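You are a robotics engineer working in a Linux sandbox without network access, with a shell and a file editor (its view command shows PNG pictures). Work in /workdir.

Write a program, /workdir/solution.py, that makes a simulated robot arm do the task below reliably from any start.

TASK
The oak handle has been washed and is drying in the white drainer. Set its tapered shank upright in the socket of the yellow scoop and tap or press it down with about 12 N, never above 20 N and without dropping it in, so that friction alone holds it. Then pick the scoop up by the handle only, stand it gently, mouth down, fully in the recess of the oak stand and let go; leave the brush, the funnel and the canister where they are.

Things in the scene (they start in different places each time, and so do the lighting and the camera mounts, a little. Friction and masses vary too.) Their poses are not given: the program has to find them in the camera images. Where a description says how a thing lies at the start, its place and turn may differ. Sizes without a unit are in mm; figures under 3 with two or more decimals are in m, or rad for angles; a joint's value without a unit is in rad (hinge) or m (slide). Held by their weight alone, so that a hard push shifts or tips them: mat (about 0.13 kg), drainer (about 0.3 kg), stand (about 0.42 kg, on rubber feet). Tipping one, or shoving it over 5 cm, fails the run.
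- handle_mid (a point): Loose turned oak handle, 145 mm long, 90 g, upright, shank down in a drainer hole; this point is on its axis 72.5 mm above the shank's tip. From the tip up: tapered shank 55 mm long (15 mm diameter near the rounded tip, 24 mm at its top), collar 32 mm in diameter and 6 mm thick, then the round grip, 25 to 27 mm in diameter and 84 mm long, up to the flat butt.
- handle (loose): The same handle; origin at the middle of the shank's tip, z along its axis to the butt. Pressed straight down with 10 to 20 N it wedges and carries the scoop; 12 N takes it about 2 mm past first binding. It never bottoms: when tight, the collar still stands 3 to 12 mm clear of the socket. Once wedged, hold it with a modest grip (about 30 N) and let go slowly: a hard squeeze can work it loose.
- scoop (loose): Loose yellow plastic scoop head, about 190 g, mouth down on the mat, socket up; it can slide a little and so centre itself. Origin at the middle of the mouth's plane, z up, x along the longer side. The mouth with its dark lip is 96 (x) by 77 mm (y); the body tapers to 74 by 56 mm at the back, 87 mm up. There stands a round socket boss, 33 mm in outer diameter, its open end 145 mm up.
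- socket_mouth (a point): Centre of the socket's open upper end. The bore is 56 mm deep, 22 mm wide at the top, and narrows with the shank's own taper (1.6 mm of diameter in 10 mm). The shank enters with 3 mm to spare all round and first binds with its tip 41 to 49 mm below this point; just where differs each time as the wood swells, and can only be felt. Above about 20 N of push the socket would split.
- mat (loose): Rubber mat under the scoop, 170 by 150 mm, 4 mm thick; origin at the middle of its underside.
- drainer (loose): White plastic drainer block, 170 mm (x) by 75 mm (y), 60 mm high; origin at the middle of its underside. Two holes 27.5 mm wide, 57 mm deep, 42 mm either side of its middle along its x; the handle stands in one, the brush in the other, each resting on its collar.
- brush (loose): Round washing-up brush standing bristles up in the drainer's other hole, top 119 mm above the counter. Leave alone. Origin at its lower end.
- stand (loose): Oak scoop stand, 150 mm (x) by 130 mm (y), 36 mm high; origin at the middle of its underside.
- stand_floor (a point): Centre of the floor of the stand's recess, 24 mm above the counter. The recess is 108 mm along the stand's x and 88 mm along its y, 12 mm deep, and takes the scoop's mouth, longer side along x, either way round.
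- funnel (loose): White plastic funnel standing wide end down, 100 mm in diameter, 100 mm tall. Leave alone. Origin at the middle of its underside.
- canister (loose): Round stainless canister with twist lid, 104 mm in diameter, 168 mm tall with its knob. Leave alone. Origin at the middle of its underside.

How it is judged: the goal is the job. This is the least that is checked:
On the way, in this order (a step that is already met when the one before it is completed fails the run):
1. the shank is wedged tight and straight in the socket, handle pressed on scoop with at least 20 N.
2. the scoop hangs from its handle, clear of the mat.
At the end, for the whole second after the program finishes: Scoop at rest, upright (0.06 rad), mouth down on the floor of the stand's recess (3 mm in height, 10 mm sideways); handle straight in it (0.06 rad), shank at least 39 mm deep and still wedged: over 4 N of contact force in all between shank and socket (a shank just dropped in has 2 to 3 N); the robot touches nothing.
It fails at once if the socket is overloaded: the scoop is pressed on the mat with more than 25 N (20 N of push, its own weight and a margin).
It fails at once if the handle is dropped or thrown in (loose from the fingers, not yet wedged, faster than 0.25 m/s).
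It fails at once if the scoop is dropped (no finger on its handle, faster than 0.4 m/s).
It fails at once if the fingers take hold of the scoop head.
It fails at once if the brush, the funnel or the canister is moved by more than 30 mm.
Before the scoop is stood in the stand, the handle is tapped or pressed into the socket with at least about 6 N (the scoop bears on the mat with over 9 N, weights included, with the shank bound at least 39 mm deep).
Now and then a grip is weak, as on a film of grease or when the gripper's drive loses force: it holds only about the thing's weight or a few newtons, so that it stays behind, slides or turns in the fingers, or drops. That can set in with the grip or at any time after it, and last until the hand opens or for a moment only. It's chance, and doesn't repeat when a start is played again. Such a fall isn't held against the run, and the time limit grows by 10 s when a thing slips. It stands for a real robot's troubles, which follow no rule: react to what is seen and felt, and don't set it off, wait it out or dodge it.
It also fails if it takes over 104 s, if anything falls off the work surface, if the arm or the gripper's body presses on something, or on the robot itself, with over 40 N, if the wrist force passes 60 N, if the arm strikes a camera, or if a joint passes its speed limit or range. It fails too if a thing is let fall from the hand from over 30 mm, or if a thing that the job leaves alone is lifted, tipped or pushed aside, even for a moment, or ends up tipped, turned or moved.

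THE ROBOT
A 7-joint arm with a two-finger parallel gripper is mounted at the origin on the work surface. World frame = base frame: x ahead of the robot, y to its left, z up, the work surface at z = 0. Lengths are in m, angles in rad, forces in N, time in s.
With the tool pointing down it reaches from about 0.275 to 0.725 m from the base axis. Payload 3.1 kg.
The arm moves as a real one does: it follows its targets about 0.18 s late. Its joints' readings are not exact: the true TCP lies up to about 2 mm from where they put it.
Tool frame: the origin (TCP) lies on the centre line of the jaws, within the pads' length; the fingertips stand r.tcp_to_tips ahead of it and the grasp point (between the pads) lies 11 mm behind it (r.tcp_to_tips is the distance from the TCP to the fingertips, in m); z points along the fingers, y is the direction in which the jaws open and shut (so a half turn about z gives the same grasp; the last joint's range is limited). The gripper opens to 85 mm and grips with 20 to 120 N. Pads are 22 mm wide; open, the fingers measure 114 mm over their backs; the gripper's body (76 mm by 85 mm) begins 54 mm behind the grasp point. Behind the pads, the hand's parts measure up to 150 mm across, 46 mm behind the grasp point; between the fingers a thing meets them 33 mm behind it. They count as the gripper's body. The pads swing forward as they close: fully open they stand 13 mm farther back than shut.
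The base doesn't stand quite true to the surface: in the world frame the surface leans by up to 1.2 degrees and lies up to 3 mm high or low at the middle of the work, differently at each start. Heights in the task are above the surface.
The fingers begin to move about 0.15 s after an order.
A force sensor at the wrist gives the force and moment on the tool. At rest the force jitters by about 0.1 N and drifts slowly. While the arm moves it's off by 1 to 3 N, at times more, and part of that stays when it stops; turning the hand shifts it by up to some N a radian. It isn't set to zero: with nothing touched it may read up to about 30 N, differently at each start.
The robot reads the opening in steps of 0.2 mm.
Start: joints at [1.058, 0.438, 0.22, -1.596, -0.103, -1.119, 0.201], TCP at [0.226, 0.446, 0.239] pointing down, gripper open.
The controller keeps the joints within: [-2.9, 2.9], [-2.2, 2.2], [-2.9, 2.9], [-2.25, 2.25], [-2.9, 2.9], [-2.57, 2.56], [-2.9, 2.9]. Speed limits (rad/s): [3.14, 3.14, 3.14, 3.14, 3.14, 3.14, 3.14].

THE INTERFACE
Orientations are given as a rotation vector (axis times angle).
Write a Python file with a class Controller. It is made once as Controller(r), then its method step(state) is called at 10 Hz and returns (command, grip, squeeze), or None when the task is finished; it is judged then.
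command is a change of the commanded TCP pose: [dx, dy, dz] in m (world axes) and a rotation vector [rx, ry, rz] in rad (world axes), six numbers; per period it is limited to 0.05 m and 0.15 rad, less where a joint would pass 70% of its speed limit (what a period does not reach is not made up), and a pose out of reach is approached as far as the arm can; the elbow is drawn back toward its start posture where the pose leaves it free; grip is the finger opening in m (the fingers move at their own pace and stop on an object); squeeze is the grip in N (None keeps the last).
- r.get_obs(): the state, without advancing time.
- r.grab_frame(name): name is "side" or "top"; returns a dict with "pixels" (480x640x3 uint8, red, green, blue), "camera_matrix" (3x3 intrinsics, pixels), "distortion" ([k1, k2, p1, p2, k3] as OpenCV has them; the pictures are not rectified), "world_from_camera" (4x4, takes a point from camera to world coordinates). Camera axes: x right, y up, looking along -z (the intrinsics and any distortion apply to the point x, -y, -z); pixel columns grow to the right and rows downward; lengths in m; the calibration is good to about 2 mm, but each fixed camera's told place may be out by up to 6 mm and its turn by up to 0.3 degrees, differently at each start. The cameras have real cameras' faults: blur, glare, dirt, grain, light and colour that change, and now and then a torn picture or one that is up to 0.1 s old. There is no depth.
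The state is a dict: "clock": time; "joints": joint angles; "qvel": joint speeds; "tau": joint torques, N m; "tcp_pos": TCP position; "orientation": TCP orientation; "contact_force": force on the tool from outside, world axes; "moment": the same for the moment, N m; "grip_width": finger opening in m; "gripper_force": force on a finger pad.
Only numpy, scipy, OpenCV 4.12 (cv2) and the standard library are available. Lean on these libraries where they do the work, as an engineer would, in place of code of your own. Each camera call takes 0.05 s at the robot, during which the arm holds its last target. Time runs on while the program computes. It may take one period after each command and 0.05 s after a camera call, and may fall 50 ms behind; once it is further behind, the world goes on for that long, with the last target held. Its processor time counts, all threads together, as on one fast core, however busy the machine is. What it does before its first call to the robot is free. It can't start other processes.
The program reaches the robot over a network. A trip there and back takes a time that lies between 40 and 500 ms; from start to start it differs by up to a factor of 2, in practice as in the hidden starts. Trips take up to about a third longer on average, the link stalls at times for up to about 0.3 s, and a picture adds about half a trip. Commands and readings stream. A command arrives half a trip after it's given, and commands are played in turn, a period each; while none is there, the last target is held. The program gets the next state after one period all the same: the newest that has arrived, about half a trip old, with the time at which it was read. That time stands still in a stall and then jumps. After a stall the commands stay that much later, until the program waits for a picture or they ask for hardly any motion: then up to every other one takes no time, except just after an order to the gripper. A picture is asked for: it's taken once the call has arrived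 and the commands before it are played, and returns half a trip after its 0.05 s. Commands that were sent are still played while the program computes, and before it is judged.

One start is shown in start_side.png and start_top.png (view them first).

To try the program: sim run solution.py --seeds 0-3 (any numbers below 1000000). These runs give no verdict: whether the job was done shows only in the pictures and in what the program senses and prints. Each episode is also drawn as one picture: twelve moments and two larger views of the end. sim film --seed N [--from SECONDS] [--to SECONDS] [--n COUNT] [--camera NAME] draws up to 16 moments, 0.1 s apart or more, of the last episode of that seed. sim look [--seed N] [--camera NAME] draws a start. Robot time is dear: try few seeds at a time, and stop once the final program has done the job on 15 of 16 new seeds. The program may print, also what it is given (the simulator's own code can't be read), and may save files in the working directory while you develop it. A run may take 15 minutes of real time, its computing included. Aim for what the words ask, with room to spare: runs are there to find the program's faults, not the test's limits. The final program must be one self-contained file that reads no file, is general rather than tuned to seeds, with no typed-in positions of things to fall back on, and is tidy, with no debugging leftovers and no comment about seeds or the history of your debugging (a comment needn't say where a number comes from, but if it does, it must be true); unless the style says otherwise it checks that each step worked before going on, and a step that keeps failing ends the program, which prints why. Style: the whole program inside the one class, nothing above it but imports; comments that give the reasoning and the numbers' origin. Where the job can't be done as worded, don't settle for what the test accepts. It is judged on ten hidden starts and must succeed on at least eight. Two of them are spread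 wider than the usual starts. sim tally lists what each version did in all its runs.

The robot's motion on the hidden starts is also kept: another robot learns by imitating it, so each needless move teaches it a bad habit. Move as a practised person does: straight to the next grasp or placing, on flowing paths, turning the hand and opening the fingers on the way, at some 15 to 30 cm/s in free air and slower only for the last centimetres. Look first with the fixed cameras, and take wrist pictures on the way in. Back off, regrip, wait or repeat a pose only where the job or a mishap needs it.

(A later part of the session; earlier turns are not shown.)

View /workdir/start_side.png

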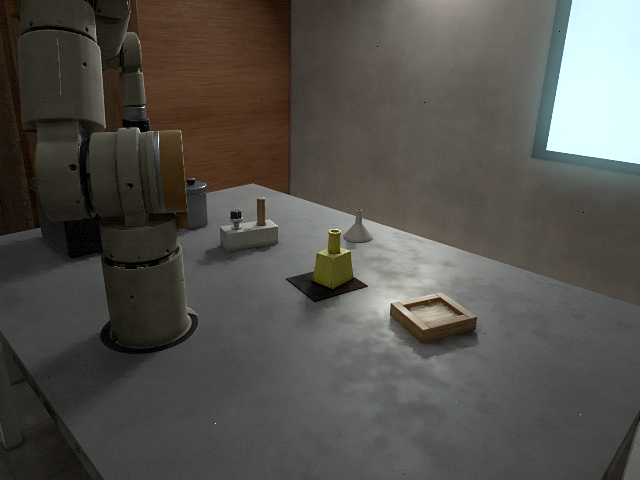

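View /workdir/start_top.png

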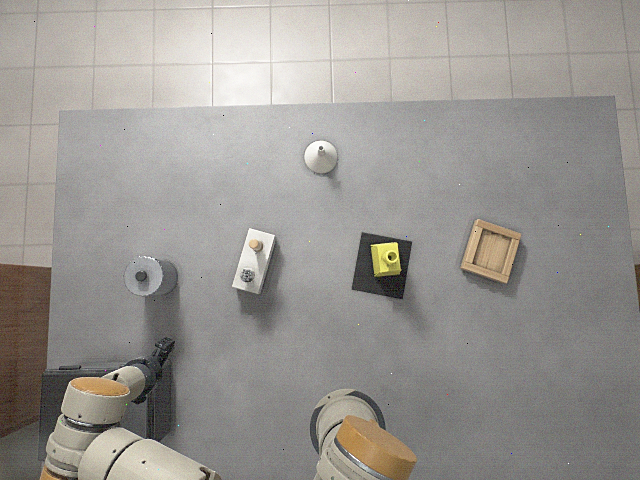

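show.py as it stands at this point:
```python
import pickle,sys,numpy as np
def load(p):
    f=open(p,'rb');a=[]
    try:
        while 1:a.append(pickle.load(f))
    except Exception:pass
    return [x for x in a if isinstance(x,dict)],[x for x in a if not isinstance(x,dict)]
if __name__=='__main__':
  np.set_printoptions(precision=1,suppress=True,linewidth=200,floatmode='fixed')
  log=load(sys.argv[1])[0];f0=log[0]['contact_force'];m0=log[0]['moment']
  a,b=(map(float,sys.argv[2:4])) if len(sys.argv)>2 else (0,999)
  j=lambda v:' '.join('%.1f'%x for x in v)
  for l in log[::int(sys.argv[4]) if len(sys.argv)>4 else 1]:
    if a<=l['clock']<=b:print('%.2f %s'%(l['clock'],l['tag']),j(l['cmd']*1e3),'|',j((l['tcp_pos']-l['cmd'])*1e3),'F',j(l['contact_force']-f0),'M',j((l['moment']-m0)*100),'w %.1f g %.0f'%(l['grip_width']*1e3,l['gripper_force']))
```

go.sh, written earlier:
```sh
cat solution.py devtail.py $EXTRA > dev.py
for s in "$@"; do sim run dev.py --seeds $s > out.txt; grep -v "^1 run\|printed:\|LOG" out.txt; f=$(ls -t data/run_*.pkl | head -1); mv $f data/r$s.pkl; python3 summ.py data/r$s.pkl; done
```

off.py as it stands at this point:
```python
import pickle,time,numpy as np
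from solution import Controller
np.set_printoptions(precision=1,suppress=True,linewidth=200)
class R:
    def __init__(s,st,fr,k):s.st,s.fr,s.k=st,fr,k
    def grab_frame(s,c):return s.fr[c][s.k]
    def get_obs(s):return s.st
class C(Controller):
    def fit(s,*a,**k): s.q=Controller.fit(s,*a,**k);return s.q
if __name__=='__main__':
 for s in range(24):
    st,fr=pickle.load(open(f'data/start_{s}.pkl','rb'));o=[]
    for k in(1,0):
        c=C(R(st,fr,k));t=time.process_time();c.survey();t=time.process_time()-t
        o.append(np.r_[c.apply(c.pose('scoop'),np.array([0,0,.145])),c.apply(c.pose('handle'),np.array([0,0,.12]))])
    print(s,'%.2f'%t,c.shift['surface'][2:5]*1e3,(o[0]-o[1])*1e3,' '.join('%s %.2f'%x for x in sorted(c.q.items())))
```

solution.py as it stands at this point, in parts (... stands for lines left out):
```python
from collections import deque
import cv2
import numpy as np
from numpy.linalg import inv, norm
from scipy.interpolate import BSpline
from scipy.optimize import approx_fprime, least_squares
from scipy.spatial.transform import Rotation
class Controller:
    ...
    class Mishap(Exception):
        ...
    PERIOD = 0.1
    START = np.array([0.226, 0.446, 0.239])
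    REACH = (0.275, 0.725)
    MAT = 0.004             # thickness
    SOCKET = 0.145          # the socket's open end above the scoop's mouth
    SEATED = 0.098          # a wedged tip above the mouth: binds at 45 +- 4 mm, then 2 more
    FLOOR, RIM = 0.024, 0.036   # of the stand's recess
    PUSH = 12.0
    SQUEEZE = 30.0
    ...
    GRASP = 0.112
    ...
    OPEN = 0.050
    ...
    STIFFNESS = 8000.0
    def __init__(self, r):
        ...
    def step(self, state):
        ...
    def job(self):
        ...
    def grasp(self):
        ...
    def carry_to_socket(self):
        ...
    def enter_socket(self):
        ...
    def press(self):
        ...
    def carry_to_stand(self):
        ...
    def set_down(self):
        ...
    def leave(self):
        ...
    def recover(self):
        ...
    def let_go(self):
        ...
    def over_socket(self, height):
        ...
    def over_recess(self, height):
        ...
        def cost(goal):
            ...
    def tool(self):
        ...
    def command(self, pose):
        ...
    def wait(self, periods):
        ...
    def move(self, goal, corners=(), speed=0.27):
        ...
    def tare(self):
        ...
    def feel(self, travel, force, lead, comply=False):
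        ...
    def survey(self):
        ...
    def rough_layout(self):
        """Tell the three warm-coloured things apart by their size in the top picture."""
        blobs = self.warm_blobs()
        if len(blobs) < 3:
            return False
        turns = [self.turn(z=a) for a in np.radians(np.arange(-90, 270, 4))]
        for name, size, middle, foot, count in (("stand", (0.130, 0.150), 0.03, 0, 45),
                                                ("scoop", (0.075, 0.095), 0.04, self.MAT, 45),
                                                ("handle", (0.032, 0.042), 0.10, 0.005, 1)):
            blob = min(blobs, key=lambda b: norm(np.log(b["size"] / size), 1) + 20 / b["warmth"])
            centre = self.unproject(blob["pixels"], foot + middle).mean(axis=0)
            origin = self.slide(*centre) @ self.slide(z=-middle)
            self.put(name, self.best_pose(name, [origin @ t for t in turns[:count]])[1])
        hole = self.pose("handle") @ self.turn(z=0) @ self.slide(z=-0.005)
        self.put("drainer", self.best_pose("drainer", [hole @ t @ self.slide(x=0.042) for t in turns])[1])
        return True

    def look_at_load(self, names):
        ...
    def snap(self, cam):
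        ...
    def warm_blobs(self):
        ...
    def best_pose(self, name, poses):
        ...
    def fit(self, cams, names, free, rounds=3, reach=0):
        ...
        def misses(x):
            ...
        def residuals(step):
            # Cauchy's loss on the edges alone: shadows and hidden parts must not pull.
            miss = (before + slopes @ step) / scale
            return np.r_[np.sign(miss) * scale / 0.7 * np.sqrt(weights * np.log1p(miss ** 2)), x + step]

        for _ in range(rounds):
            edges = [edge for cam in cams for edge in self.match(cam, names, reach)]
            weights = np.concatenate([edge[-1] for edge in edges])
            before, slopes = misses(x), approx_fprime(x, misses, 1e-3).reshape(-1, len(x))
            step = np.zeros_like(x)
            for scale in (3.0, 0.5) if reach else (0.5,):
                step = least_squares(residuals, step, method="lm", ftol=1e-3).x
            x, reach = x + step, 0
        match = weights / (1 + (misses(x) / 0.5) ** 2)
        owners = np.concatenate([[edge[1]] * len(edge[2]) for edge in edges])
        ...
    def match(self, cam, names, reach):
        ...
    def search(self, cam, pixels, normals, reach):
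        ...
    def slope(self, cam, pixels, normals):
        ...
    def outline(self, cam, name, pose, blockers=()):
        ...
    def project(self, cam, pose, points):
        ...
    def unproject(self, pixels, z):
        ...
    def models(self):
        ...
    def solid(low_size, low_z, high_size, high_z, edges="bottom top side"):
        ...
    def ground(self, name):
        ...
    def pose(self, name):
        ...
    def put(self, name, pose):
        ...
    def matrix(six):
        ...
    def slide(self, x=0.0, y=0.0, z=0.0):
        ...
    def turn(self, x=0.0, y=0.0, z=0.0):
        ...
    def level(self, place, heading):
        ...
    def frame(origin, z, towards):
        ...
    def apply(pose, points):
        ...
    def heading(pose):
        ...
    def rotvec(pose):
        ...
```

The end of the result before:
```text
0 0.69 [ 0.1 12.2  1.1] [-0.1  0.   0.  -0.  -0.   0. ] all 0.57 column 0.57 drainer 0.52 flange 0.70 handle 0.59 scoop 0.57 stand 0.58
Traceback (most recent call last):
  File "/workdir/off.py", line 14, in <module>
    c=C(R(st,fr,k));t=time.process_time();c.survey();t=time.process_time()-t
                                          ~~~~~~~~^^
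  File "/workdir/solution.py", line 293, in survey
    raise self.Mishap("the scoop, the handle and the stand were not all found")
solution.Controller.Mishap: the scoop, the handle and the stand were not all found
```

```bash
cd /workdir; sed -i 's/;c.survey();t=time.process_time()-t/\n        try:c.survey()\n        except c.Mishap:print("FAIL",[(b["size"]*1e3,b["warmth"]) for b in c.warm_blobs()])\n        t=time.process_time()-t/' off.py; OMP_NUM_THREADS=1 python3 off.py
```

```text
0 0.63 [ 0.1 12.2  1.1] [-0.1  0.   0.  -0.  -0.   0. ] all 0.57 column 0.57 drainer 0.52 flange 0.70 handle 0.59 scoop 0.57 stand 0.58
FAIL [(array([28.5, 49.5]), np.float64(51.542059326171874)), (array([129.7, 149.7]), np.float64(55.94148254394531)), (array([31.2, 56.6]), np.float64(12.984274291992188)), (array([68.4, 90.3]), np.float64(102.33724822998046))]
1 0.66 [-0.  -0.  12.6] [ 0.5 -0.3 -0.2  0.2 -0.1 -0.1] all 0.43 column 0.62 drainer 0.40 flange 0.21 handle 0.38 scoop 0.36 stand 0.49
2 0.62 [-0.1 13.2 -4.1] [ 0.  -0.   0.  -0.  -0.1 -0.1] all 0.59 column 0.57 drainer 0.55 flange 0.73 handle 0.59 scoop 0.60 stand 0.61
3 0.63 [ -3.8   1.8 -17.6] [-0.  -0.   0.  -0.1 -0.   0. ] all 0.57 column 0.51 drainer 0.54 flange 0.72 handle 0.50 scoop 0.58 stand 0.60
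4 0.60 [ 0.9 -1.1 13.9] [-0.1 -0.   0.1 -0.1  0.2  0. ] all 0.57 column 0.51 drainer 0.57 flange 0.62 handle 0.65 scoop 0.56 stand 0.59
5 0.59 [-2.3 16.1  5.5] [-0.4 -0.3 -0.  -0.4 -0.2  1.2] all 0.52 column 0.61 drainer 0.45 flange 0.75 handle 0.43 scoop 0.56 stand 0.48
6 0.58 [-1.2 -9.6  2.3] [ 0.1 -0.2 -0.4  0.3 -0.  -0.1] all 0.47 column 0.33 drainer 0.52 flange 0.67 handle 0.53 scoop 0.52 stand 0.41
7 0.59 [-1.  15.7 -7.4] [-0.   0.   0.1 -0.1 -0.   0.1] all 0.56 column 0.62 drainer 0.46 flange 0.72 handle 0.48 scoop 0.58 stand 0.61
8 0.64 [-1.  -2.2  7.8] [-0.1  0.1  0.1 -0.2  0.1  0.1] all 0.52 column 0.58 drainer 0.55 flange 0.65 handle 0.46 scoop 0.47 stand 0.53
9 0.68 [ -0.2 -13.    8.8] [-2.4 -2.9  0.4 -3.7 -2.3  5.4] all 0.43 column 0.62 drainer 0.39 flange 0.30 handle 0.32 scoop 0.43 stand 0.43
10 0.64 [ 0.2  8.9 15.8] [-0.4  0.  -0.1 -0.3  0.1 -0.1] all 0.54 column 0.34 drainer 0.55 flange 0.57 handle 0.60 scoop 0.56 stand 0.57
11 0.61 [ 0.8 -7.5 -7.3] [ 0.1  0.4 -0.5  0.1  0.2 -0.2] all 0.48 column 0.42 drainer 0.42 flange 0.72 handle 0.59 scoop 0.45 stand 0.52
12 0.61 [ -0.3  -9.9 -11. ] [-0.6 -0.1  0.   0.9 -0.7 -0. ] all 0.55 column 0.60 drainer 0.56 flange 0.72 handle 0.54 scoop 0.47 stand 0.57
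13 0.62 [-1.8  5.4 12.2] [0.2 0.  0.1 0.3 0.1 0.1] all 0.56 column 0.60 drainer 0.52 flange 0.57 handle 0.58 scoop 0.56 stand 0.57
14 0.58 [-0.4 -6.2 -9.1] [ 0.1  0.1 -0.   0.   0.1 -0. ] all 0.54 column 0.52 drainer 0.53 flange 0.72 handle 0.49 scoop 0.57 stand 0.53
15 0.56 [-2.4  8.5  1.1] [ 0.  -0.  -0.1  0.  -0.1 -0.1] all 0.50 column 0.48 drainer 0.38 flange 0.75 handle 0.46 scoop 0.52 stand 0.57
16 0.56 [1.3 6.1 3.4] [-2.6 -2.4  1.  -2.8 -2.7  0.6] all 0.49 column 0.58 drainer 0.54 flange 0.44 handle 0.54 scoop 0.48 stand 0.44
17 0.57 [-0.3 13.7 -5.7] [ 0.  -0.1 -0.1 -0.  -0.2 -0.1] all 0.52 column 0.41 drainer 0.53 flange 0.72 handle 0.58 scoop 0.47 stand 0.55
18 0.57 [  3.3   9.6 -11.2] [ 0.1  0.   0.2  0.1 -0.2  0.2] all 0.53 column 0.43 drainer 0.48 flange 0.77 handle 0.51 scoop 0.54 stand 0.57
19 0.57 [-1.5 10.  -8.4] [ 0. -0. -0.  0. -0. -0.] all 0.61 column 0.60 drainer 0.57 flange 0.71 handle 0.54 scoop 0.59 stand 0.64
20 0.59 [  0.6 -13.  -10.1] [-0.1  0.1  0.1  0.   0.1 -0.1] all 0.58 column 0.52 drainer 0.52 flange 0.69 handle 0.55 scoop 0.58 stand 0.64
21 0.62 [ 0.9 -4.7 15.8] [-0.1 -1.8  1.  -0.8 -2.1 -2.9] all 0.49 column 0.39 drainer 0.55 flange 0.70 handle 0.58 scoop 0.44 stand 0.46
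22 0.64 [-1.  -6.   6.6] [-0.   0.  -0.  -0.1 -0.2 -0.1] all 0.55 column 0.56 drainer 0.48 flange 0.69 handle 0.51 scoop 0.56 stand 0.59
23 0.66 [ 1.  -9.4 -4.4] [ 0.3 -0.2 -0.1  0.3 -0.4 -0.3] all 0.57 column 0.54 drainer 0.52 flange 0.72 handle 0.57 scoop 0.60 stand 0.56
```

```bash
cd /workdir; cp solution.py keep.py; sed -i 's/method="lm", ftol=1e-3/method="lm", ftol=1e-5/' solution.py;  OMP_NUM_THREADS=1 python3 off.py | cut -c1-130; python3 -c "import scipy;print(scipy.__version__)"
```

```text
0 0.72 [ 0.1 12.2  1.1] [-0.1  0.   0.  -0.1 -0.   0. ] all 0.57 column 0.57 drainer 0.52 flange 0.70 handle 0.59 scoop 0.57 stand
1 0.79 [-0.1 -0.  12.8] [ 0.4 -0.1 -0.1  0.2  0.1 -0.1] all 0.43 column 0.62 drainer 0.40 flange 0.22 handle 0.38 scoop 0.36 stand
2 0.77 [-0.1 13.3 -4.2] [ 0.  -0.   0.  -0.  -0.1 -0. ] all 0.59 column 0.57 drainer 0.55 flange 0.73 handle 0.59 scoop 0.60 stand
3 0.72 [ -3.8   1.8 -17.5] [-0.1 -0.   0.  -0.  -0.   0. ] all 0.57 column 0.51 drainer 0.54 flange 0.72 handle 0.50 scoop 0.57 st
4 0.69 [ 0.9 -1.1 13.9] [-0.  -0.   0.1 -0.1  0.2  0. ] all 0.57 column 0.51 drainer 0.57 flange 0.62 handle 0.65 scoop 0.56 stand
5 0.67 [-2.3 16.2  5.4] [-0.4 -0.3 -0.  -0.4 -0.2  1.3] all 0.52 column 0.61 drainer 0.45 flange 0.75 handle 0.43 scoop 0.56 stand
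6 0.75 [-1.1 -9.1  2.9] [ 0.  -0.2 -0.3  0.3 -0.  -0.1] all 0.47 column 0.33 drainer 0.53 flange 0.67 handle 0.53 scoop 0.53 stand
7 0.77 [-1.  15.9 -7.3] [-0.   0.   0.1  0.1  0.   0. ] all 0.56 column 0.62 drainer 0.46 flange 0.72 handle 0.48 scoop 0.58 stand
8 0.72 [-1.  -2.2  7.9] [-0.1  0.1  0.  -0.2  0.1  0.1] all 0.52 column 0.58 drainer 0.55 flange 0.65 handle 0.47 scoop 0.47 stand
9 0.80 [-0.5 -9.6 10.8] [ 3.2 -3.4  1.5  3.2 -2.5  6.2] all 0.43 column 0.62 drainer 0.39 flange 0.28 handle 0.36 scoop 0.46 stand
10 0.73 [ 0.2  8.9 15.8] [-0.3  0.  -0.1 -0.3  0.1 -0.1] all 0.54 column 0.34 drainer 0.55 flange 0.57 handle 0.60 scoop 0.56 stan
11 0.75 [ 0.8 -7.5 -7.6] [ 0.1  0.4 -0.3  0.1  0.2 -0.1] all 0.48 column 0.42 drainer 0.42 flange 0.72 handle 0.59 scoop 0.46 stan
12 0.74 [ -0.3  -9.8 -11. ] [-0.5 -0.1  0.   0.8 -0.6 -0.1] all 0.55 column 0.60 drainer 0.56 flange 0.72 handle 0.54 scoop 0.47 s
13 0.69 [-1.8  5.4 12.2] [0.1 0.  0.1 0.3 0.1 0.1] all 0.56 column 0.60 drainer 0.52 flange 0.57 handle 0.58 scoop 0.56 stand 0.57
14 0.69 [-0.4 -6.2 -9.1] [ 0.1  0.1 -0.   0.   0.1 -0. ] all 0.55 column 0.52 drainer 0.53 flange 0.72 handle 0.49 scoop 0.58 stan
15 0.80 [-2.5  9.5  1.5] [ 0.1 -0.3 -0.6  0.  -0.4 -2.1] all 0.50 column 0.48 drainer 0.38 flange 0.75 handle 0.45 scoop 0.52 stan
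16 0.73 [1.3 6.2 3.6] [-0.7 -0.7  0.4 -0.9 -0.8  0.2] all 0.49 column 0.58 drainer 0.54 flange 0.47 handle 0.54 scoop 0.48 stand 0
17 0.76 [-0.3 13.7 -5.6] [ 0.  -0.2 -0.1 -0.  -0.3 -0.1] all 0.52 column 0.41 drainer 0.53 flange 0.72 handle 0.58 scoop 0.47 stan
18 0.70 [  3.2   9.7 -10.9] [ 0.1  0.1  0.2  0.2 -0.1  0.2] all 0.53 column 0.42 drainer 0.48 flange 0.77 handle 0.50 scoop 0.54 s
19 0.69 [-1.5 10.  -8.5] [ 0.  -0.  -0.1  0.  -0.  -0. ] all 0.61 column 0.61 drainer 0.57 flange 0.71 handle 0.54 scoop 0.59 stan
20 0.68 [  0.6 -13.  -10.1] [-0.1  0.1  0.1  0.   0.1 -0.1] all 0.58 column 0.52 drainer 0.52 flange 0.69 handle 0.55 scoop 0.58 s
21 0.80 [ 0.3 -4.9 15.2] [ 0.1 -1.5  1.1 -0.6 -1.9 -2.3] all 0.47 column 0.34 drainer 0.55 flange 0.70 handle 0.58 scoop 0.43 stan
22 0.64 [-1.  -6.   6.5] [-0.  -0.  -0.  -0.1 -0.2 -0.1] all 0.56 column 0.56 drainer 0.48 flange 0.69 handle 0.51 scoop 0.56 stan
23 0.71 [ 1.  -9.4 -4.4] [ 0.3 -0.2 -0.1  0.3 -0.4 -0.3] all 0.57 column 0.54 drainer 0.52 flange 0.72 handle 0.57 scoop 0.60 stan
1.16.1
```

```bash
cd /workdir; cp keep.py solution.py; cat > dbg.py <<'E'
from off import *
import solution
ls=solution.least_squares
def L(f,x,**k):
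    r=ls(f,x,**k);print('  ',round(.5*(f(x)**2).sum(),1),round(r.cost,1),r.nfev,r.status);return r
solution.least_squares=L
class D(C):
    def search(s,cam,p,n,reach):
        r=C.search(s,cam,p,n,reach)
        if reach>3:print(cam,len(p),r)
        return r
    def fit(s,*a):
        q=C.fit(s,*a);print(q['all'],s.shift['top']*1e3);return q
st,fr=pickle.load(open('data/start_1.pkl','rb'));D(R(st,fr,1)).survey()
E
OMP_NUM_THREADS=1 python3 dbg.py 2>&1| head -30
```

```text
top 409 (np.float32(0.76580155), array([0, 0]))
top 34 (np.float32(0.7546234), array([-3,  2]))
side 461 (np.float32(0.6583647), array([5, 2]))
side 93 (np.float32(0.7881197), array([-3,  0]))
   2605.0 175.9 6 2
   81.5 76.3 4 2
   182.2 109.7 8 2
0.4079563643456249 [-2.3 -0.2 -0.7  0.1  1.5  3.6]
top 409 (np.float32(0.7537744), array([0, 0]))
top 34 (np.float32(0.7546234), array([-3,  2]))
side 461 (np.float32(0.6735712), array([3, 3]))
side 93 (np.float32(0.7881197), array([-1, -1]))
   2466.0 380.4 5 2
   159.2 125.8 7 2
   181.7 112.1 8 2
0.40494737645148005 [-1.8 -0.  -0.4  0.4  1.3  3.9]
top 409 (np.float32(0.76237684), array([0, 0]))
top 34 (np.float32(0.7546234), array([-3,  2]))
side 461 (np.float32(0.65076256), array([5, 2]))
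side 93 (np.float32(0.7881197), array([-3,  0]))
   2625.8 201.2 5 2
   88.5 81.4 4 2
   181.3 116.0 9 2
0.39274741297783944 [-2.  -0.3 -0.2  0.3  1.5  3.9]
top 409 (np.float32(0.7637549), array([0, 0]))
top 34 (np.float32(0.7546234), array([-3,  2]))
side 461 (np.float32(0.64917374), array([3, 2]))
side 93 (np.float32(0.7881197), array([-1,  0]))
   2398.8 226.0 5 2
   95.8 85.9 4 2
```

```bash
cd /workdir; python3 - <<'E'
s=open('solution.py').read()
s=s.replace("""            x, reach = x + step, 0
        match = weights / (1 + (misses(x) / 0.5) ** 2)
""","""            x, reach = x + step, 0
            match = weights / (1 + (misses(x) / 0.5) ** 2)
""").replace("@ self.turn(z=0) ","")
open('solution.py','w').write(s)
E
OMP_NUM_THREADS=1 python3 off.py; bash go.sh 1 2 3
```

```text
0 0.65 [ 0.1 12.3  1.3] [-0.   0.   0.  -0.1 -0.   0. ] all 0.57 column 0.57 drainer 0.52 flange 0.70 handle 0.59 scoop 0.57 stand 0.58
1 0.68 [-0.4  1.4 14.8] [-0.   0.   0.  -0.1 -0.1 -0. ] all 0.59 column 0.62 drainer 0.56 flange 0.60 handle 0.50 scoop 0.60 stand 0.62
2 0.67 [-0.  13.3 -4.1] [ 0.1 -0.   0.  -0.  -0.1 -0. ] all 0.59 column 0.57 drainer 0.55 flange 0.74 handle 0.59 scoop 0.60 stand 0.61
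3 0.64 [ -4.    1.5 -17.7] [-0.1 -0.1  0.1 -0.8 -0.1  0.2] all 0.57 column 0.51 drainer 0.54 flange 0.72 handle 0.52 scoop 0.59 stand 0.60
4 0.60 [ 0.9 -1.1 13.7] [-0.1 -0.   0.1 -0.1  0.3  0. ] all 0.57 column 0.50 drainer 0.57 flange 0.62 handle 0.65 scoop 0.56 stand 0.59
5 0.59 [-2.3 16.2  5.5] [-0.3 -0.3 -0.1 -0.3 -0.2  1.4] all 0.52 column 0.61 drainer 0.45 flange 0.75 handle 0.43 scoop 0.56 stand 0.48
6 0.63 [ 2.3  1.8 11.9] [-0.1 -0.1 -0.1  0.3  0.1 -0.1] all 0.55 column 0.34 drainer 0.57 flange 0.69 handle 0.54 scoop 0.58 stand 0.57
7 0.63 [-1.  15.8 -7.4] [-0.   0.   0.1  0.1  0.   0. ] all 0.56 column 0.62 drainer 0.46 flange 0.71 handle 0.48 scoop 0.58 stand 0.61
8 0.67 [-1.  -2.3  8. ] [-0.1  0.1  0.1 -0.1  0.2  0.1] all 0.52 column 0.58 drainer 0.55 flange 0.65 handle 0.46 scoop 0.47 stand 0.52
9 0.70 [ 0.5 -1.4 17. ] [ 0.1 -0.  -0.2  0.5 -0.2 -0.3] all 0.55 column 0.61 drainer 0.50 flange 0.70 handle 0.48 scoop 0.54 stand 0.58
10 0.66 [ 0.2  8.9 15.8] [-0.3  0.  -0.1 -0.3  0.  -0.1] all 0.54 column 0.34 drainer 0.55 flange 0.57 handle 0.61 scoop 0.56 stand 0.57
11 0.66 [-3.  -9.1 -9.1] [ 0.1  0.5 -0.3  0.1  0.3 -0.2] all 0.50 column 0.54 drainer 0.42 flange 0.71 handle 0.59 scoop 0.46 stand 0.51
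12 0.64 [ -0.3  -9.8 -11. ] [-0.6 -0.2  0.   0.8 -0.6 -0.1] all 0.55 column 0.60 drainer 0.56 flange 0.72 handle 0.54 scoop 0.48 stand 0.57
13 0.64 [-1.8  5.4 12.2] [0.2 0.  0.1 0.3 0.1 0.1] all 0.56 column 0.60 drainer 0.52 flange 0.57 handle 0.58 scoop 0.56 stand 0.57
14 0.63 [-0.4 -6.2 -9.1] [ 0.1  0.1 -0.   0.   0.1 -0.1] all 0.55 column 0.52 drainer 0.53 flange 0.72 handle 0.50 scoop 0.58 stand 0.53
15 0.67 [-3.8 17.3 -2.1] [ 0.  0.  0. -0. -0.  0.] all 0.57 column 0.47 drainer 0.54 flange 0.75 handle 0.66 scoop 0.57 stand 0.58
16 0.62 [ 2.3 -9.   0.9] [-0.1 -0.   0.1 -0.3 -0.2  0.2] all 0.56 column 0.60 drainer 0.52 flange 0.65 handle 0.57 scoop 0.53 stand 0.58
17 0.61 [-0.3 13.1 -4.3] [ 0.4  0.6  0.   0.  -0.3 -0.2] all 0.52 column 0.41 drainer 0.53 flange 0.72 handle 0.58 scoop 0.46 stand 0.55
18 0.59 [ -0.    8.9 -11.1] [-0.   0.2 -0.1  0.1 -0.1 -0.3] all 0.55 column 0.62 drainer 0.49 flange 0.77 handle 0.50 scoop 0.53 stand 0.57
19 0.60 [-1.5 10.  -8.4] [-0. -0. -0. -0. -0.  0.] all 0.61 column 0.61 drainer 0.57 flange 0.71 handle 0.54 scoop 0.59 stand 0.64
20 0.64 [  0.6 -13.  -10.1] [-0.1  0.1  0.1  0.   0.1 -0.1] all 0.58 column 0.52 drainer 0.52 flange 0.69 handle 0.55 scoop 0.58 stand 0.64
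21 0.63 [ 1.1 -5.7 16.1] [-0.   0.1  0.1  0.1  0.2  0.1] all 0.51 column 0.42 drainer 0.55 flange 0.71 handle 0.58 scoop 0.46 stand 0.52
22 0.61 [-1.  -6.   6.5] [-0.  -0.  -0.  -0.  -0.1 -0.1] all 0.55 column 0.56 drainer 0.48 flange 0.69 handle 0.51 scoop 0.56 stand 0.59
23 0.61 [ 1.  -9.5 -4.4] [ 0.4 -0.3 -0.1  0.4 -0.6 -0.2] all 0.57 column 0.54 drainer 0.52 flange 0.72 handle 0.57 scoop 0.60 stand 0.56
seed 1: ran (26.75 s, 0.73 s of it while the program computed)
  peaks (forces smoothed over 0.04 s; joint_speed as a share of its limit): {'wrist_N': 21.62, 'joint_speed': 0.22}
      fit 0.6 all 0.59 column 0.62 drainer 0.56 flange 0.60 handle 0.50 scoop 0.60 stand 0.62 [('surface', [0.0, 0.0, -0.3, 1.4, 15.0, 0.0])]
      fit 8.0 all 0.47 handle 0.47 [('handle', [0.0, -0.3, -2.0, -7.5, 0.0, 0.0])]
      load handle [ 0.  -0.3  2. ] [-8.  0. -0.]
      fit 8.0 all 0.40 handle 0.47 scoop 0.36 [('scoop', [5.7, -3.0, -0.2, 0.0, 0.0, -5.5])]
      fit 20.2 all 0.62 scoop 0.62 [('scoop', [0.1, 0.3, 1.9, 0.0, 0.0, 41.6])]
      load scoop [0.1 0.3 1.9] [-0.  0. 42.]
    Done: the scoop stands in the recess with its handle wedged in.
seed 1 drawn, picture: /workdir/pics/film_29_1.png
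   carry_to_socket  4.8-7.2 w 25.3-25.3 g 30-31 
   enter_socket     7.4-11.0 w 25.3-25.3 g 30-30 Fz 0.8 lat 0.8
   press            11.1-17.6 w 25.3-25.3 g 30-31 Fz 12.3 lat 2.1
   carry_to_stand   17.7-19.8 w 25.3-25.3 g 30-31 Fz 11.4 lat 2.0
   set_down         19.9-22.9 w 25.3-25.3 g 30-30 Fz 3.1 lat 1.5
   leave            23.0-24.6 w 25.3-49.9 g 0-30 Fz 7.0 lat 2.9
seed 2: ran (31.07 s, 0.71 s of it while the program computed)
  peaks (forces smoothed over 0.04 s; joint_speed as a share of its limit): {'wrist_N': 18.69, 'joint_speed': 0.24}
      fit 0.7 all 0.60 column 0.57 drainer 0.55 flange 0.73 handle 0.61 scoop 0.60 stand 0.61 [('surface', [0.0, 0.0, -0.0, 13.5, -4.2, 0.0])]
      fit 9.2 all 0.45 handle 0.45 [('handle', [0.0, 1.3, 2.2, -2.3, 0.0, 0.0])]
      load handle [0.  1.3 2.2] [-2. -0.  0.]
      fit 9.2 all 0.51 handle 0.45 scoop 0.54 [('scoop', [-2.4, 3.2, -2.2, 0.0, 0.0, -14.3])]
      fit 24.3 all 0.55 scoop 0.55 [('scoop', [-0.1, 0.1, -0.4, 0.0, 0.0, -1.4])]
      load scoop [-0.1  0.1  3.6] [-0. -0. -1.]
    Done: the scoop stands in the recess with its handle wedged in.
seed 2 drawn, picture: /workdir/pics/film_30_2.png
   carry_to_socket  6.0-8.4 w 25.3-25.3 g 29-31 
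   enter_socket     8.5-13.2 w 25.3-25.3 g 30-30 Fz 2.0 lat 1.6
   press            13.3-21.2 w 25.3-25.3 g 29-30 Fz 12.3 lat 3.6
   carry_to_stand   21.3-23.8 w 25.3-25.3 g 30-30 Fz 11.9 lat 4.1
   set_down         23.9-27.1 w 25.3-25.3 g 30-30 Fz 4.1 lat 1.9
   leave            27.2-28.8 w 25.3-49.9 g 0-31 Fz 10.4 lat 3.6
seed 3: ran (28.11 s, 0.7 s of it while the program computed)
  peaks (forces smoothed over 0.04 s; joint_speed as a share of its limit): {'wrist_N': 26.34, 'joint_speed': 0.22}
      fit 0.6 all 0.57 column 0.51 drainer 0.54 flange 0.72 handle 0.51 scoop 0.59 stand 0.60 [('surface', [0.0, 0.0, -3.9, 1.6, -17.8, 0.0])]
      fit 7.1 all 0.37 handle 0.37 [('handle', [0.0, 0.3, 1.0, 0.6, 0.0, 0.0])]
      load handle [0.  0.3 3. ] [1. 0. 0.]
      fit 7.1 all 0.46 handle 0.37 scoop 0.51 [('scoop', [-1.0, 2.0, 0.7, 0.0, 0.0, 33.3])]
      fit 22.2 all 0.48 scoop 0.48 [('scoop', [0.3, 0.1, -2.6, 0.0, 0.0, 8.7])]
      load scoop [0.3 0.1 3.4] [0. 0. 9.]
    Done: the scoop stands in the recess with its handle wedged in.
seed 3 drawn, picture: /workdir/pics/film_31_3.png
   carry_to_socket  4.2-6.4 w 25.3-25.3 g 30-32 
   enter_socket     6.4-9.8 w 25.3-25.3 g 30-30 Fz 0.4 lat 0.8
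   press            9.9-18.6 w 25.3-25.3 g 30-31 Fz 13.6 lat 2.3
   carry_to_stand   18.7-21.7 w 25.3-25.3 g 30-31 Fz 13.8 lat 2.9
   set_down         21.8-24.2 w 25.3-25.3 g 30-30 Fz 3.1 lat 0.7
   leave            24.4-26.0 w 25.3-49.9 g 0-30 Fz 6.8 lat 0.8
```

```bash
cd /workdir; python3 show.py data/r3.pkl 2.6 5.6; echo; python3 show.py data/r3.pkl 6.4 19.6 2;echo;  python3 show.py data/r3.pkl 23.6 26; python3 show.py data/r1.pkl 3.5 6.2
```

```text
2.63 grasp/move 464.0 238.0 184.3 | -83.1 71.1 45.6 F 1.2 0.1 -1.1 M -0.9 0.7 1.9 w 49.9 g 0
2.76 grasp/move 464.3 238.0 165.8 | -59.3 50.1 59.5 F 0.5 0.0 0.4 M -0.9 1.8 0.1 w 49.9 g 0
2.85 grasp/move 464.6 238.0 150.0 | -42.1 34.9 70.4 F 0.9 -0.5 0.2 M -1.7 0.0 3.7 w 49.9 g 0
2.95 grasp/move 464.8 238.1 137.0 | -24.3 19.5 75.8 F 0.2 -0.9 -0.1 M -4.9 -1.6 1.1 w 49.9 g 0
3.05 grasp/move 465.0 238.1 126.8 | -10.9 8.0 73.7 F 0.2 -1.8 0.3 M -9.5 -2.7 -0.3 w 49.9 g 0
3.15 grasp/move 465.1 238.1 119.4 | -2.4 4.4 65.6 F 0.6 -0.1 0.2 M -4.0 -6.2 1.9 w 49.9 g 0
3.26 grasp/move 465.2 238.1 114.8 | -0.7 2.7 51.9 F 0.5 -0.4 -0.4 M -3.1 1.0 -0.4 w 49.9 g 0
3.36 grasp/move 465.2 238.1 112.9 | -0.1 2.2 38.9 F 0.0 -0.9 -0.8 M -2.5 1.5 3.0 w 49.9 g 0
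3.46 grasp/wait 465.2 238.1 112.9 | 0.5 1.7 26.6 F -0.2 0.0 -0.5 M -1.6 0.9 -0.5 w 49.9 g 0
3.54 grasp/wait 465.2 238.1 112.9 | 0.8 0.6 17.9 F -0.2 0.4 -0.3 M 0.3 0.0 1.7 w 49.9 g 0
3.64 grasp/wait 465.2 238.1 112.9 | 0.7 -1.0 9.7 F 0.3 -0.6 -0.3 M -2.5 0.3 3.0 w 49.9 g 0
3.74 grasp/wait 465.2 238.1 112.9 | 0.5 -1.0 4.6 F 0.2 -0.1 -0.1 M -0.4 1.6 2.2 w 49.9 g 0
3.85 grasp/wait 465.2 238.1 112.9 | 0.3 -0.2 2.1 F -0.1 -0.2 -0.3 M -1.4 1.8 2.5 w 49.9 g 0
3.91 grasp/wait 465.2 238.1 112.9 | 0.3 -0.1 1.6 F 0.0 0.0 -0.2 M -0.1 2.3 0.5 w 49.9 g 0
4.04 grasp/wait 465.2 238.1 112.9 | 0.2 -0.0 0.8 F 0.2 -0.2 -0.2 M 0.0 2.8 1.3 w 33.0 g 0
4.16 carry_to_socket/move 465.2 238.1 117.4 | 0.2 -0.0 -3.9 F -0.9 -0.3 7.0 M 4.9 25.1 3.0 w 25.3 g 30
4.26 carry_to_socket/move 465.0 238.1 127.6 | 0.5 0.0 -14.2 F -2.2 -0.1 13.7 M 13.8 60.0 2.3 w 25.3 g 31
4.32 carry_to_socket/move 464.7 238.1 143.8 | 0.9 0.0 -30.4 F -3.0 -0.0 17.4 M 19.8 78.2 -0.2 w 25.3 g 31
4.44 carry_to_socket/move 464.3 238.0 165.9 | 1.4 0.1 -52.6 F -4.7 0.0 25.1 M 21.6 114.9 1.4 w 25.3 g 32
4.55 carry_to_socket/move 463.8 238.0 192.5 | 1.9 0.2 -79.1 F -3.2 -1.4 13.1 M -25.2 81.9 0.2 w 25.3 g 31
4.64 carry_to_socket/move 463.3 237.9 219.4 | 0.4 -0.1 -103.6 F -0.3 0.5 -2.1 M -0.2 0.7 0.4 w 25.3 g 30
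4.76 carry_to_socket/move 462.9 237.9 246.3 | -1.7 -2.1 -117.5 F -0.7 -0.3 -2.7 M -3.3 7.9 0.6 w 25.3 g 30
4.86 carry_to_socket/move 467.1 230.6 271.1 | -4.4 5.6 -123.5 F 0.4 0.5 -2.2 M 1.2 0.4 1.1 w 25.3 g 30
4.94 carry_to_socket/move 478.7 212.3 286.6 | -15.6 23.5 -120.5 F -0.7 -0.0 -1.9 M 0.9 2.0 2.2 w 25.3 g 30
5.05 carry_to_socket/move 492.5 190.8 295.0 | -29.2 44.9 -101.6 F 0.3 -0.6 -1.7 M -0.5 2.2 1.8 w 25.3 g 30
5.12 carry_to_socket/move 506.9 168.6 299.7 | -43.6 67.3 -86.4 F 0.6 -0.5 -1.2 M 1.6 2.9 1.7 w 25.3 g 30
5.24 carry_to_socket/move 521.4 146.1 302.1 | -56.7 87.8 -58.4 F -0.2 -0.5 0.1 M 6.7 7.1 2.5 w 25.3 g 30
5.33 carry_to_socket/move 536.0 123.6 303.0 | -65.9 102.9 -38.4 F -0.2 1.2 0.0 M 8.5 7.4 2.7 w 25.3 g 30
5.45 carry_to_socket/move 550.7 101.1 303.0 | -68.4 106.4 -20.4 F 0.2 0.2 0.2 M 3.9 3.3 2.3 w 25.3 g 30
5.55 carry_to_socket/move 564.8 79.5 302.3 | -70.1 107.8 -10.0 F 0.6 -0.4 -2.3 M -0.0 3.7 1.2 w 25.3 g 30

6.43 enter_socket/look_at_load/look_at_load/wait 614.2 4.2 274.2 | -11.7 16.9 18.0 F 0.6 -0.6 -1.2 M -4.6 -1.4 1.2 w 25.3 g 30
6.66 enter_socket/look_at_load/look_at_load/wait 614.2 4.2 274.2 | -4.3 2.7 6.0 F -0.2 0.1 -1.7 M -4.6 4.4 1.2 w 25.3 g 30
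7.20 enter_socket/move 614.1 3.5 267.7 | 0.1 0.9 6.7 F 0.0 -0.2 -1.0 M -1.7 1.3 2.9 w 25.3 g 30
7.38 enter_socket/move 613.9 2.6 260.1 | 0.3 1.6 13.9 F 0.0 -0.2 -0.9 M 0.1 3.6 1.9 w 25.3 g 30
7.60 enter_socket/feel 613.9 2.5 258.8 | 0.1 1.2 11.0 F -0.0 -0.3 -0.9 M 0.1 2.1 3.3 w 25.3 g 30
7.78 enter_socket/feel 613.9 2.5 258.7 | 0.2 0.5 6.0 F -0.1 -0.7 -1.2 M -0.4 1.5 1.4 w 25.3 g 30
8.00 enter_socket/feel 613.9 2.5 258.3 | -0.2 0.0 1.5 F 0.0 -0.2 -1.0 M -1.4 1.4 2.0 w 25.3 g 30
8.21 enter_socket/feel 613.9 2.5 257.3 | -0.2 0.0 1.3 F -0.1 -0.4 -1.2 M 0.9 2.2 2.4 w 25.3 g 30
8.38 enter_socket/feel 613.9 2.5 256.3 | -0.3 0.0 1.5 F 0.0 -0.4 -0.8 M -0.3 1.7 0.6 w 25.3 g 30
8.59 enter_socket/feel 613.9 2.5 255.3 | -0.4 0.0 1.3 F 0.2 -0.2 -1.1 M -1.1 3.3 1.0 w 25.3 g 30
8.78 enter_socket/feel 613.9 2.5 254.3 | -0.4 0.0 1.1 F 0.0 -0.0 -1.0 M -0.9 1.9 0.9 w 25.3 g 30
8.98 enter_socket/feel 614.0 2.5 253.8 | -0.3 0.0 1.6 F 0.4 -0.2 -1.0 M -0.6 1.9 1.6 w 25.3 g 30
9.20 enter_socket/feel 614.0 2.5 253.4 | -0.1 0.0 1.5 F 0.1 -0.2 -1.2 M -0.1 1.4 0.6 w 25.3 g 30
9.41 enter_socket/feel 614.0 2.5 252.7 | -0.2 0.0 1.5 F 0.0 -0.0 -1.2 M -1.8 1.7 1.4 w 25.3 g 30
9.59 enter_socket/feel 614.0 2.5 252.5 | -0.1 0.0 1.5 F -0.1 -0.2 -0.9 M -0.0 3.4 2.5 w 25.3 g 30
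9.79 enter_socket/feel 614.0 2.5 251.8 | -0.1 0.0 1.5 F 0.0 -0.0 -1.0 M -0.2 2.2 0.7 w 25.3 g 30
10.01 press/move 614.1 2.5 246.6 | -0.2 0.0 6.3 F 0.1 -0.2 -1.0 M -1.5 1.7 0.8 w 25.3 g 30
10.20 press/move 614.2 2.5 240.8 | -0.2 -0.0 11.6 F -0.0 -0.2 -0.9 M -1.2 3.5 2.9 w 25.3 g 30
10.38 press/move 614.3 2.5 235.0 | -0.1 -0.0 15.7 F -0.0 -0.1 -1.0 M -2.9 0.3 1.1 w 25.3 g 30
10.61 press/move 614.4 2.5 229.2 | 0.6 0.7 17.5 F 0.2 -0.4 -0.7 M 0.8 1.7 1.0 w 25.3 g 30
10.80 press/move 614.5 2.6 223.4 | 0.1 1.5 15.2 F -0.0 0.2 -1.0 M 1.4 1.4 0.4 w 25.3 g 30
11.01 press/move 614.6 2.6 218.9 | -0.1 0.3 13.2 F 0.4 -0.0 -1.1 M -2.2 2.3 2.2 w 25.3 g 30
11.21 press/feel 614.6 2.6 218.8 | -0.1 -0.1 7.3 F 0.4 0.4 -0.7 M 11.0 -0.2 1.6 w 25.3 g 30
11.38 press/feel 614.6 2.9 218.7 | -0.2 -0.6 2.7 F 0.3 0.6 -0.7 M 20.1 -4.2 0.8 w 25.3 g 30
11.60 press/feel 614.7 3.1 218.0 | -0.2 -0.9 1.5 F 0.2 0.4 -0.9 M 20.1 -2.8 1.9 w 25.3 g 30
11.80 press/feel 614.8 3.4 217.8 | -0.3 -1.4 1.5 F 0.2 0.6 -0.9 M 21.0 -5.6 0.6 w 25.3 g 30
11.99 press/feel 614.9 3.7 217.5 | -0.4 -1.8 1.5 F 0.4 0.6 -0.7 M 20.9 -6.0 2.1 w 25.3 g 30
12.21 press/feel 615.0 4.0 216.7 | -0.6 -1.7 1.4 F 0.0 0.5 -0.7 M 16.5 -2.2 0.7 w 25.3 g 30
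12.41 press/feel 615.0 4.3 216.4 | -0.4 -1.1 1.5 F 0.1 0.2 -0.8 M 17.3 4.1 1.3 w 25.3 g 30
12.61 press/feel 615.0 4.4 215.8 | -0.2 -0.9 1.5 F -0.1 0.2 -1.0 M 8.3 7.9 2.4 w 25.3 g 30
12.81 press/feel 614.9 4.5 215.3 | -0.0 -0.7 1.5 F -0.0 -0.1 -1.0 M 0.3 4.6 0.0 w 25.3 g 30
12.99 press/feel 614.9 4.5 214.9 | 0.0 -0.5 1.5 F 0.0 -0.1 -1.1 M -1.1 4.1 1.4 w 25.3 g 30
13.21 press/feel 614.9 4.5 214.2 | -0.1 -0.4 1.5 F -0.1 -0.1 -1.0 M -1.7 2.6 1.4 w 25.3 g 30
13.38 press/feel 614.9 4.5 214.0 | -0.1 -0.2 1.5 F 0.1 -0.4 -0.8 M -8.9 3.1 1.4 w 25.3 g 30
13.61 press/feel 614.9 4.3 213.3 | -0.1 0.0 1.5 F 0.0 -0.6 -1.1 M -13.8 3.0 1.8 w 25.3 g 30
13.81 press/feel 614.9 4.1 212.9 | -0.1 0.3 1.5 F -0.1 -0.8 -0.7 M -15.2 3.2 0.6 w 25.3 g 30
14.00 press/feel 614.9 3.9 212.4 | -0.1 0.6 1.5 F -0.1 -0.6 -0.7 M -16.3 4.2 0.3 w 25.3 g 30
14.21 press/feel 614.9 3.7 211.9 | -0.1 0.9 1.5 F -0.0 -0.7 -0.8 M -16.3 1.7 1.6 w 25.3 g 30
14.41 press/feel 614.9 3.5 211.5 | -0.1 1.1 1.5 F 0.1 -0.7 -0.6 M -18.0 5.1 1.1 w 25.3 g 30
14.61 press/feel 614.8 3.2 211.0 | -0.0 1.4 1.4 F 0.1 -0.7 -0.0 M -21.8 5.4 1.6 w 25.3 g 30
14.80 press/feel 614.8 2.9 210.8 | 0.0 1.6 1.3 F -0.1 -0.9 0.7 M -23.6 7.5 0.9 w 25.3 g 30
14.93 press/feel 614.7 2.8 210.6 | 0.1 1.3 1.2 F -0.3 -0.3 1.4 M -1.5 13.4 1.9 w 25.3 g 30
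15.20 press/feel 614.6 2.8 210.3 | 0.2 0.9 1.1 F -0.5 0.8 3.2 M 32.7 20.5 3.0 w 25.3 g 30
15.40 press/feel 614.5 3.0 210.1 | 0.2 0.6 1.0 F -0.6 1.4 4.2 M 47.0 22.1 2.6 w 25.3 g 30
15.59 press/feel 614.5 3.2 210.0 | 0.3 0.2 1.0 F -0.7 1.9 4.4 M 63.2 25.9 2.9 w 25.3 g 30
15.81 press/feel 614.4 3.4 209.9 | 0.4 0.1 0.9 F -0.4 2.0 5.8 M 66.2 25.4 3.3 w 25.3 g 30
16.00 press/feel 614.3 3.6 209.8 | 0.4 -0.1 0.9 F -0.3 1.8 6.4 M 63.1 24.7 3.5 w 25.3 g 30
16.19 press/feel 614.3 3.8 209.7 | 0.4 -0.2 0.8 F -0.2 1.6 6.7 M 56.8 16.8 1.3 w 25.3 g 30
16.36 press/feel 614.2 3.9 209.5 | 0.5 -0.4 0.9 F -0.3 1.7 6.9 M 58.0 19.5 3.7 w 25.3 g 30
16.61 press/feel 614.2 4.1 209.4 | 0.5 -0.5 1.0 F -0.4 1.8 8.4 M 59.5 24.0 1.6 w 25.3 g 30
16.80 press/feel 614.2 4.2 209.3 | 0.5 -0.6 1.0 F -0.2 1.6 7.9 M 51.9 17.5 1.6 w 25.3 g 30
17.01 press/feel 614.1 4.3 209.2 | 0.6 -0.8 1.1 F -0.7 2.0 9.4 M 70.7 28.8 2.7 w 25.3 g 30
17.19 press/feel 614.1 4.5 209.1 | 0.6 -0.9 0.9 F 0.0 1.8 6.6 M 59.0 13.1 4.0 w 25.3 g 30
17.38 press/feel 614.1 4.6 208.9 | 0.6 -1.1 1.0 F -0.2 1.7 8.0 M 59.8 17.6 2.6 w 25.3 g 30
17.57 press/feel 614.0 4.7 208.8 | 0.7 -1.2 1.1 F -0.3 1.9 9.1 M 63.4 22.5 1.7 w 25.3 g 30
17.81 press/feel 614.0 4.8 208.7 | 0.7 -1.3 1.2 F -0.6 2.0 10.3 M 63.9 26.8 3.3 w 25.3 g 30
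17.99 press/feel 613.9 5.0 208.6 | 0.8 -1.4 1.2 F -0.1 1.9 9.9 M 59.7 22.8 2.9 w 25.3 g 31
18.19 press/feel 613.9 5.1 208.4 | 0.8 -1.5 1.3 F -0.3 1.6 10.2 M 57.8 24.1 1.7 w 25.3 g 31
18.41 press/feel 613.9 5.1 209.7 | 0.9 -1.5 0.0 F -0.5 1.6 11.5 M 60.4 28.3 0.9 w 25.3 g 31
18.61 press/wait 613.9 5.1 209.7 | 0.9 -1.5 -0.0 F -0.7 1.7 12.5 M 60.6 33.0 2.9 w 25.3 g 31
18.80 carry_to_stand/move 613.6 5.1 222.9 | 1.1 -1.5 -13.4 F -0.2 1.5 11.1 M 52.1 20.0 2.7 w 25.3 g 31
19.01 carry_to_stand/move 613.0 4.9 257.6 | 1.7 -1.3 -48.2 F 0.1 1.5 9.0 M 51.6 14.7 2.3 w 25.3 g 30
19.19 carry_to_stand/move 604.7 -31.4 267.2 | 8.6 34.8 -57.4 F 2.9 0.0 2.1 M 12.5 -83.7 1.5 w 25.3 g 30
19.39 carry_to_stand/move 596.2 -69.7 269.8 | 16.0 73.8 -37.4 F 0.9 -0.3 -2.8 M 3.7 -7.6 -0.2 w 25.3 g 30
19.59 carry_to_stand/move 587.7 -108.0 270.9 | 22.1 97.0 -12.5 F 0.3 0.2 -1.7 M 3.3 5.4 0.4 w 25.3 g 30

23.67 set_down/feel 526.2 -386.6 227.3 | -0.1 0.0 0.6 F 0.2 -0.2 -2.8 M 0.3 0.9 2.7 w 25.3 g 30
23.77 set_down/feel 526.2 -386.6 227.0 | -0.2 0.1 0.5 F 0.2 -0.2 -2.8 M -0.9 1.5 3.2 w 25.3 g 30
23.87 set_down/feel 526.2 -386.6 226.8 | -0.2 0.1 0.3 F 0.3 -0.0 -2.6 M 0.5 2.3 2.6 w 25.3 g 30
23.97 set_down/feel 526.2 -386.6 226.6 | -0.3 0.2 0.2 F 0.3 -0.1 -2.6 M 0.0 0.8 3.0 w 25.3 g 30
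24.07 set_down/feel 526.2 -386.6 226.4 | -0.3 0.2 0.1 F 0.3 0.0 -2.7 M -0.5 1.4 2.6 w 25.3 g 30
24.17 set_down/feel 526.2 -386.6 226.1 | -0.3 0.1 0.1 F 0.4 -0.4 -1.3 M 1.2 -1.6 3.5 w 25.3 g 30
24.24 set_down/feel 526.2 -386.6 226.1 | -0.2 -0.0 -0.0 F 0.5 -0.3 0.7 M -2.6 -4.4 2.1 w 25.3 g 30
24.38 leave/let_go/wait 526.2 -386.6 226.1 | -0.0 -0.2 -0.2 F 0.7 -0.4 4.4 M 2.3 -7.0 2.0 w 25.3 g 30
24.48 leave/let_go/wait 526.2 -386.6 226.1 | -0.1 -0.1 -0.1 F 0.7 -0.7 3.0 M -5.5 -7.6 3.4 w 25.3 g 30
24.57 leave/let_go/wait 526.2 -386.6 226.1 | -0.1 -0.1 -0.1 F 0.7 -0.7 2.4 M -10.4 -8.5 1.1 w 25.3 g 30
24.68 leave/let_go/wait 526.2 -386.6 226.1 | -0.2 0.0 -0.1 F 0.8 -0.8 1.6 M -13.2 -9.2 1.7 w 25.3 g 30
24.77 leave/let_go/wait 526.2 -386.6 226.1 | -0.2 0.1 -0.0 F 0.6 -0.8 1.1 M -11.3 -7.0 3.7 w 25.3 g 30
24.84 leave/let_go/wait 526.2 -386.6 226.1 | -0.2 0.1 0.0 F 0.6 -0.3 1.5 M -3.3 -5.0 1.3 w 25.8 g 9
24.98 leave/move 526.1 -386.6 229.1 | -0.3 0.0 -2.9 F 0.1 -0.6 0.5 M -14.2 2.1 2.1 w 27.3 g 0
25.07 leave/move 526.0 -386.6 237.1 | -0.1 0.2 -10.9 F 0.1 -0.1 -0.0 M -2.3 2.9 2.5 w 28.3 g 0
25.14 leave/move 525.8 -386.6 249.7 | 0.2 0.3 -23.6 F 0.0 -0.2 0.0 M -1.3 1.6 3.9 w 28.8 g 0
25.27 leave/move 525.5 -386.6 263.2 | 0.5 0.3 -36.9 F 0.2 -0.0 -0.1 M -1.1 0.7 2.4 w 33.9 g 0
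25.35 leave/move 525.3 -386.6 274.8 | 1.0 0.2 -47.9 F 0.1 -0.2 -0.2 M -0.9 2.7 3.7 w 45.0 g 0
25.46 leave/move 525.1 -386.6 283.9 | 0.3 1.3 -54.4 F -0.1 0.3 -0.9 M 2.4 2.8 1.9 w 49.9 g 0
25.56 leave/move 525.0 -386.7 290.5 | 0.3 1.0 -51.8 F 0.6 -0.0 -0.5 M -1.2 2.0 3.2 w 49.9 g 0
25.68 leave/move 525.0 -386.7 294.5 | 1.0 -0.1 -40.7 F 0.4 -0.8 0.5 M -2.1 2.2 1.8 w 49.9 g 0
25.77 leave/move 524.9 -386.7 296.1 | 1.1 -0.3 -30.1 F -0.1 -0.0 0.4 M 0.3 3.8 2.6 w 49.9 g 0
25.83 leave/wait 524.9 -386.7 296.1 | 1.0 -0.2 -23.7 F 0.4 -0.3 0.4 M -0.0 2.3 1.7 w 49.9 g 0
25.97 leave/wait 524.9 -386.7 296.1 | 0.6 -0.2 -11.9 F 0.5 -0.3 -0.6 M -0.3 3.0 2.2 w 49.9 g 0
3.57 grasp/move 644.7 183.8 139.9 | -23.5 16.7 69.7 F -0.2 -0.5 -0.5 M -2.2 -1.7 -2.8 w 49.9 g 0
3.66 grasp/move 644.6 183.8 129.3 | -8.0 6.4 69.9 F 1.9 -0.3 -0.0 M -3.3 -16.7 -2.5 w 49.9 g 0
3.77 grasp/move 644.4 183.9 121.6 | -2.0 -0.6 60.1 F 0.4 -0.7 -0.7 M -7.8 -0.4 -1.2 w 49.9 g 0
3.86 grasp/move 644.4 183.9 116.8 | 1.1 0.3 50.6 F 0.4 0.1 -0.1 M 1.0 -4.8 -1.7 w 49.9 g 0
3.96 grasp/move 644.3 183.9 114.8 | 0.5 1.2 37.1 F -0.6 0.2 -1.4 M -0.0 1.3 -1.0 w 49.9 g 0
4.07 grasp/wait 644.3 183.9 114.8 | 0.4 1.2 23.5 F 0.3 0.5 -0.1 M 1.3 0.2 -3.6 w 49.9 g 0
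4.16 grasp/wait 644.3 183.9 114.8 | 0.1 0.6 14.2 F 0.2 0.1 -0.0 M 1.6 0.5 -2.3 w 49.9 g 0
4.25 grasp/wait 644.3 183.9 114.8 | 0.1 -0.3 7.7 F 0.0 -0.6 -0.6 M -1.5 -0.5 -1.9 w 49.9 g 0
4.36 grasp/wait 644.3 183.9 114.8 | 0.1 -0.3 3.3 F 0.2 -0.0 -0.1 M -0.2 1.2 -1.7 w 49.9 g 0
4.46 grasp/wait 644.3 183.9 114.8 | 0.1 0.0 1.7 F -0.1 -0.1 -0.1 M -0.6 -0.4 -2.4 w 49.9 g 0
4.57 grasp/wait 644.3 183.9 114.8 | 0.2 -0.0 1.0 F 0.2 -0.1 -0.2 M -0.6 -0.7 -2.9 w 41.6 g 0
4.66 grasp/wait 644.3 183.9 114.8 | -0.0 -0.1 0.3 F -0.1 -0.1 0.8 M -18.3 -14.8 -1.3 w 28.0 g 1
4.77 carry_to_socket/move 644.4 183.9 119.0 | -0.0 -0.1 -4.0 F -0.7 0.4 7.0 M 12.5 24.3 -1.9 w 25.3 g 30
4.87 carry_to_socket/move 644.6 183.8 128.6 | -0.1 -0.0 -13.6 F -1.5 0.4 12.0 M 21.2 51.0 -2.1 w 25.3 g 30
4.96 carry_to_socket/move 644.8 183.8 143.8 | -0.2 -0.0 -28.8 F -2.8 0.6 16.8 M 26.5 75.4 -1.1 w 25.3 g 31
5.05 carry_to_socket/move 645.1 183.8 164.5 | -0.5 0.0 -49.5 F -3.7 0.6 21.0 M 27.9 101.5 -1.6 w 25.3 g 31
5.17 carry_to_socket/move 645.5 183.8 189.9 | -0.7 0.3 -74.8 F -0.8 -1.3 5.2 M -24.2 27.4 -1.9 w 25.3 g 30
5.27 carry_to_socket/move 645.9 183.7 215.9 | -3.8 0.3 -98.7 F 1.7 -0.1 -3.2 M -7.3 -37.6 -2.1 w 25.3 g 30
5.33 carry_to_socket/move 646.3 183.7 241.8 | -5.6 -0.0 -119.0 F -1.0 -0.4 -2.3 M -1.0 -4.0 -3.0 w 25.3 g 30
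5.45 carry_to_socket/move 644.6 178.7 266.8 | -1.2 5.2 -121.1 F 0.7 -0.1 -1.2 M 1.3 -3.5 -2.7 w 25.3 g 30
5.56 carry_to_socket/move 637.4 160.4 283.2 | 6.7 23.5 -114.5 F 1.1 -0.2 -1.1 M -1.4 0.7 -1.9 w 25.3 g 30
5.66 carry_to_socket/move 628.3 137.9 292.4 | 16.6 46.2 -99.4 F 0.4 -0.1 -1.3 M 0.3 -0.1 -1.9 w 25.3 g 30
5.75 carry_to_socket/move 618.8 114.4 298.0 | 26.9 69.8 -81.4 F 0.3 1.4 -1.3 M 1.2 -0.7 -3.3 w 25.3 g 30
5.86 carry_to_socket/move 609.1 90.5 301.3 | 36.3 92.0 -57.9 F 0.7 0.7 -0.2 M 8.1 -3.0 -1.4 w 25.3 g 30
5.96 carry_to_socket/move 599.3 66.5 303.3 | 43.7 105.8 -38.5 F -1.2 -0.2 -1.6 M -2.6 6.5 -1.8 w 25.3 g 30
6.07 carry_to_socket/move 589.5 42.5 304.3 | 48.2 112.1 -20.8 F 1.6 0.5 1.3 M 10.9 -9.5 -2.8 w 25.3 g 30
6.17 carry_to_socket/move 579.7 18.4 304.6 | 47.2 113.2 -11.5 F 0.3 -0.1 -0.6 M 1.6 1.3 -1.6 w 25.3 g 30
```

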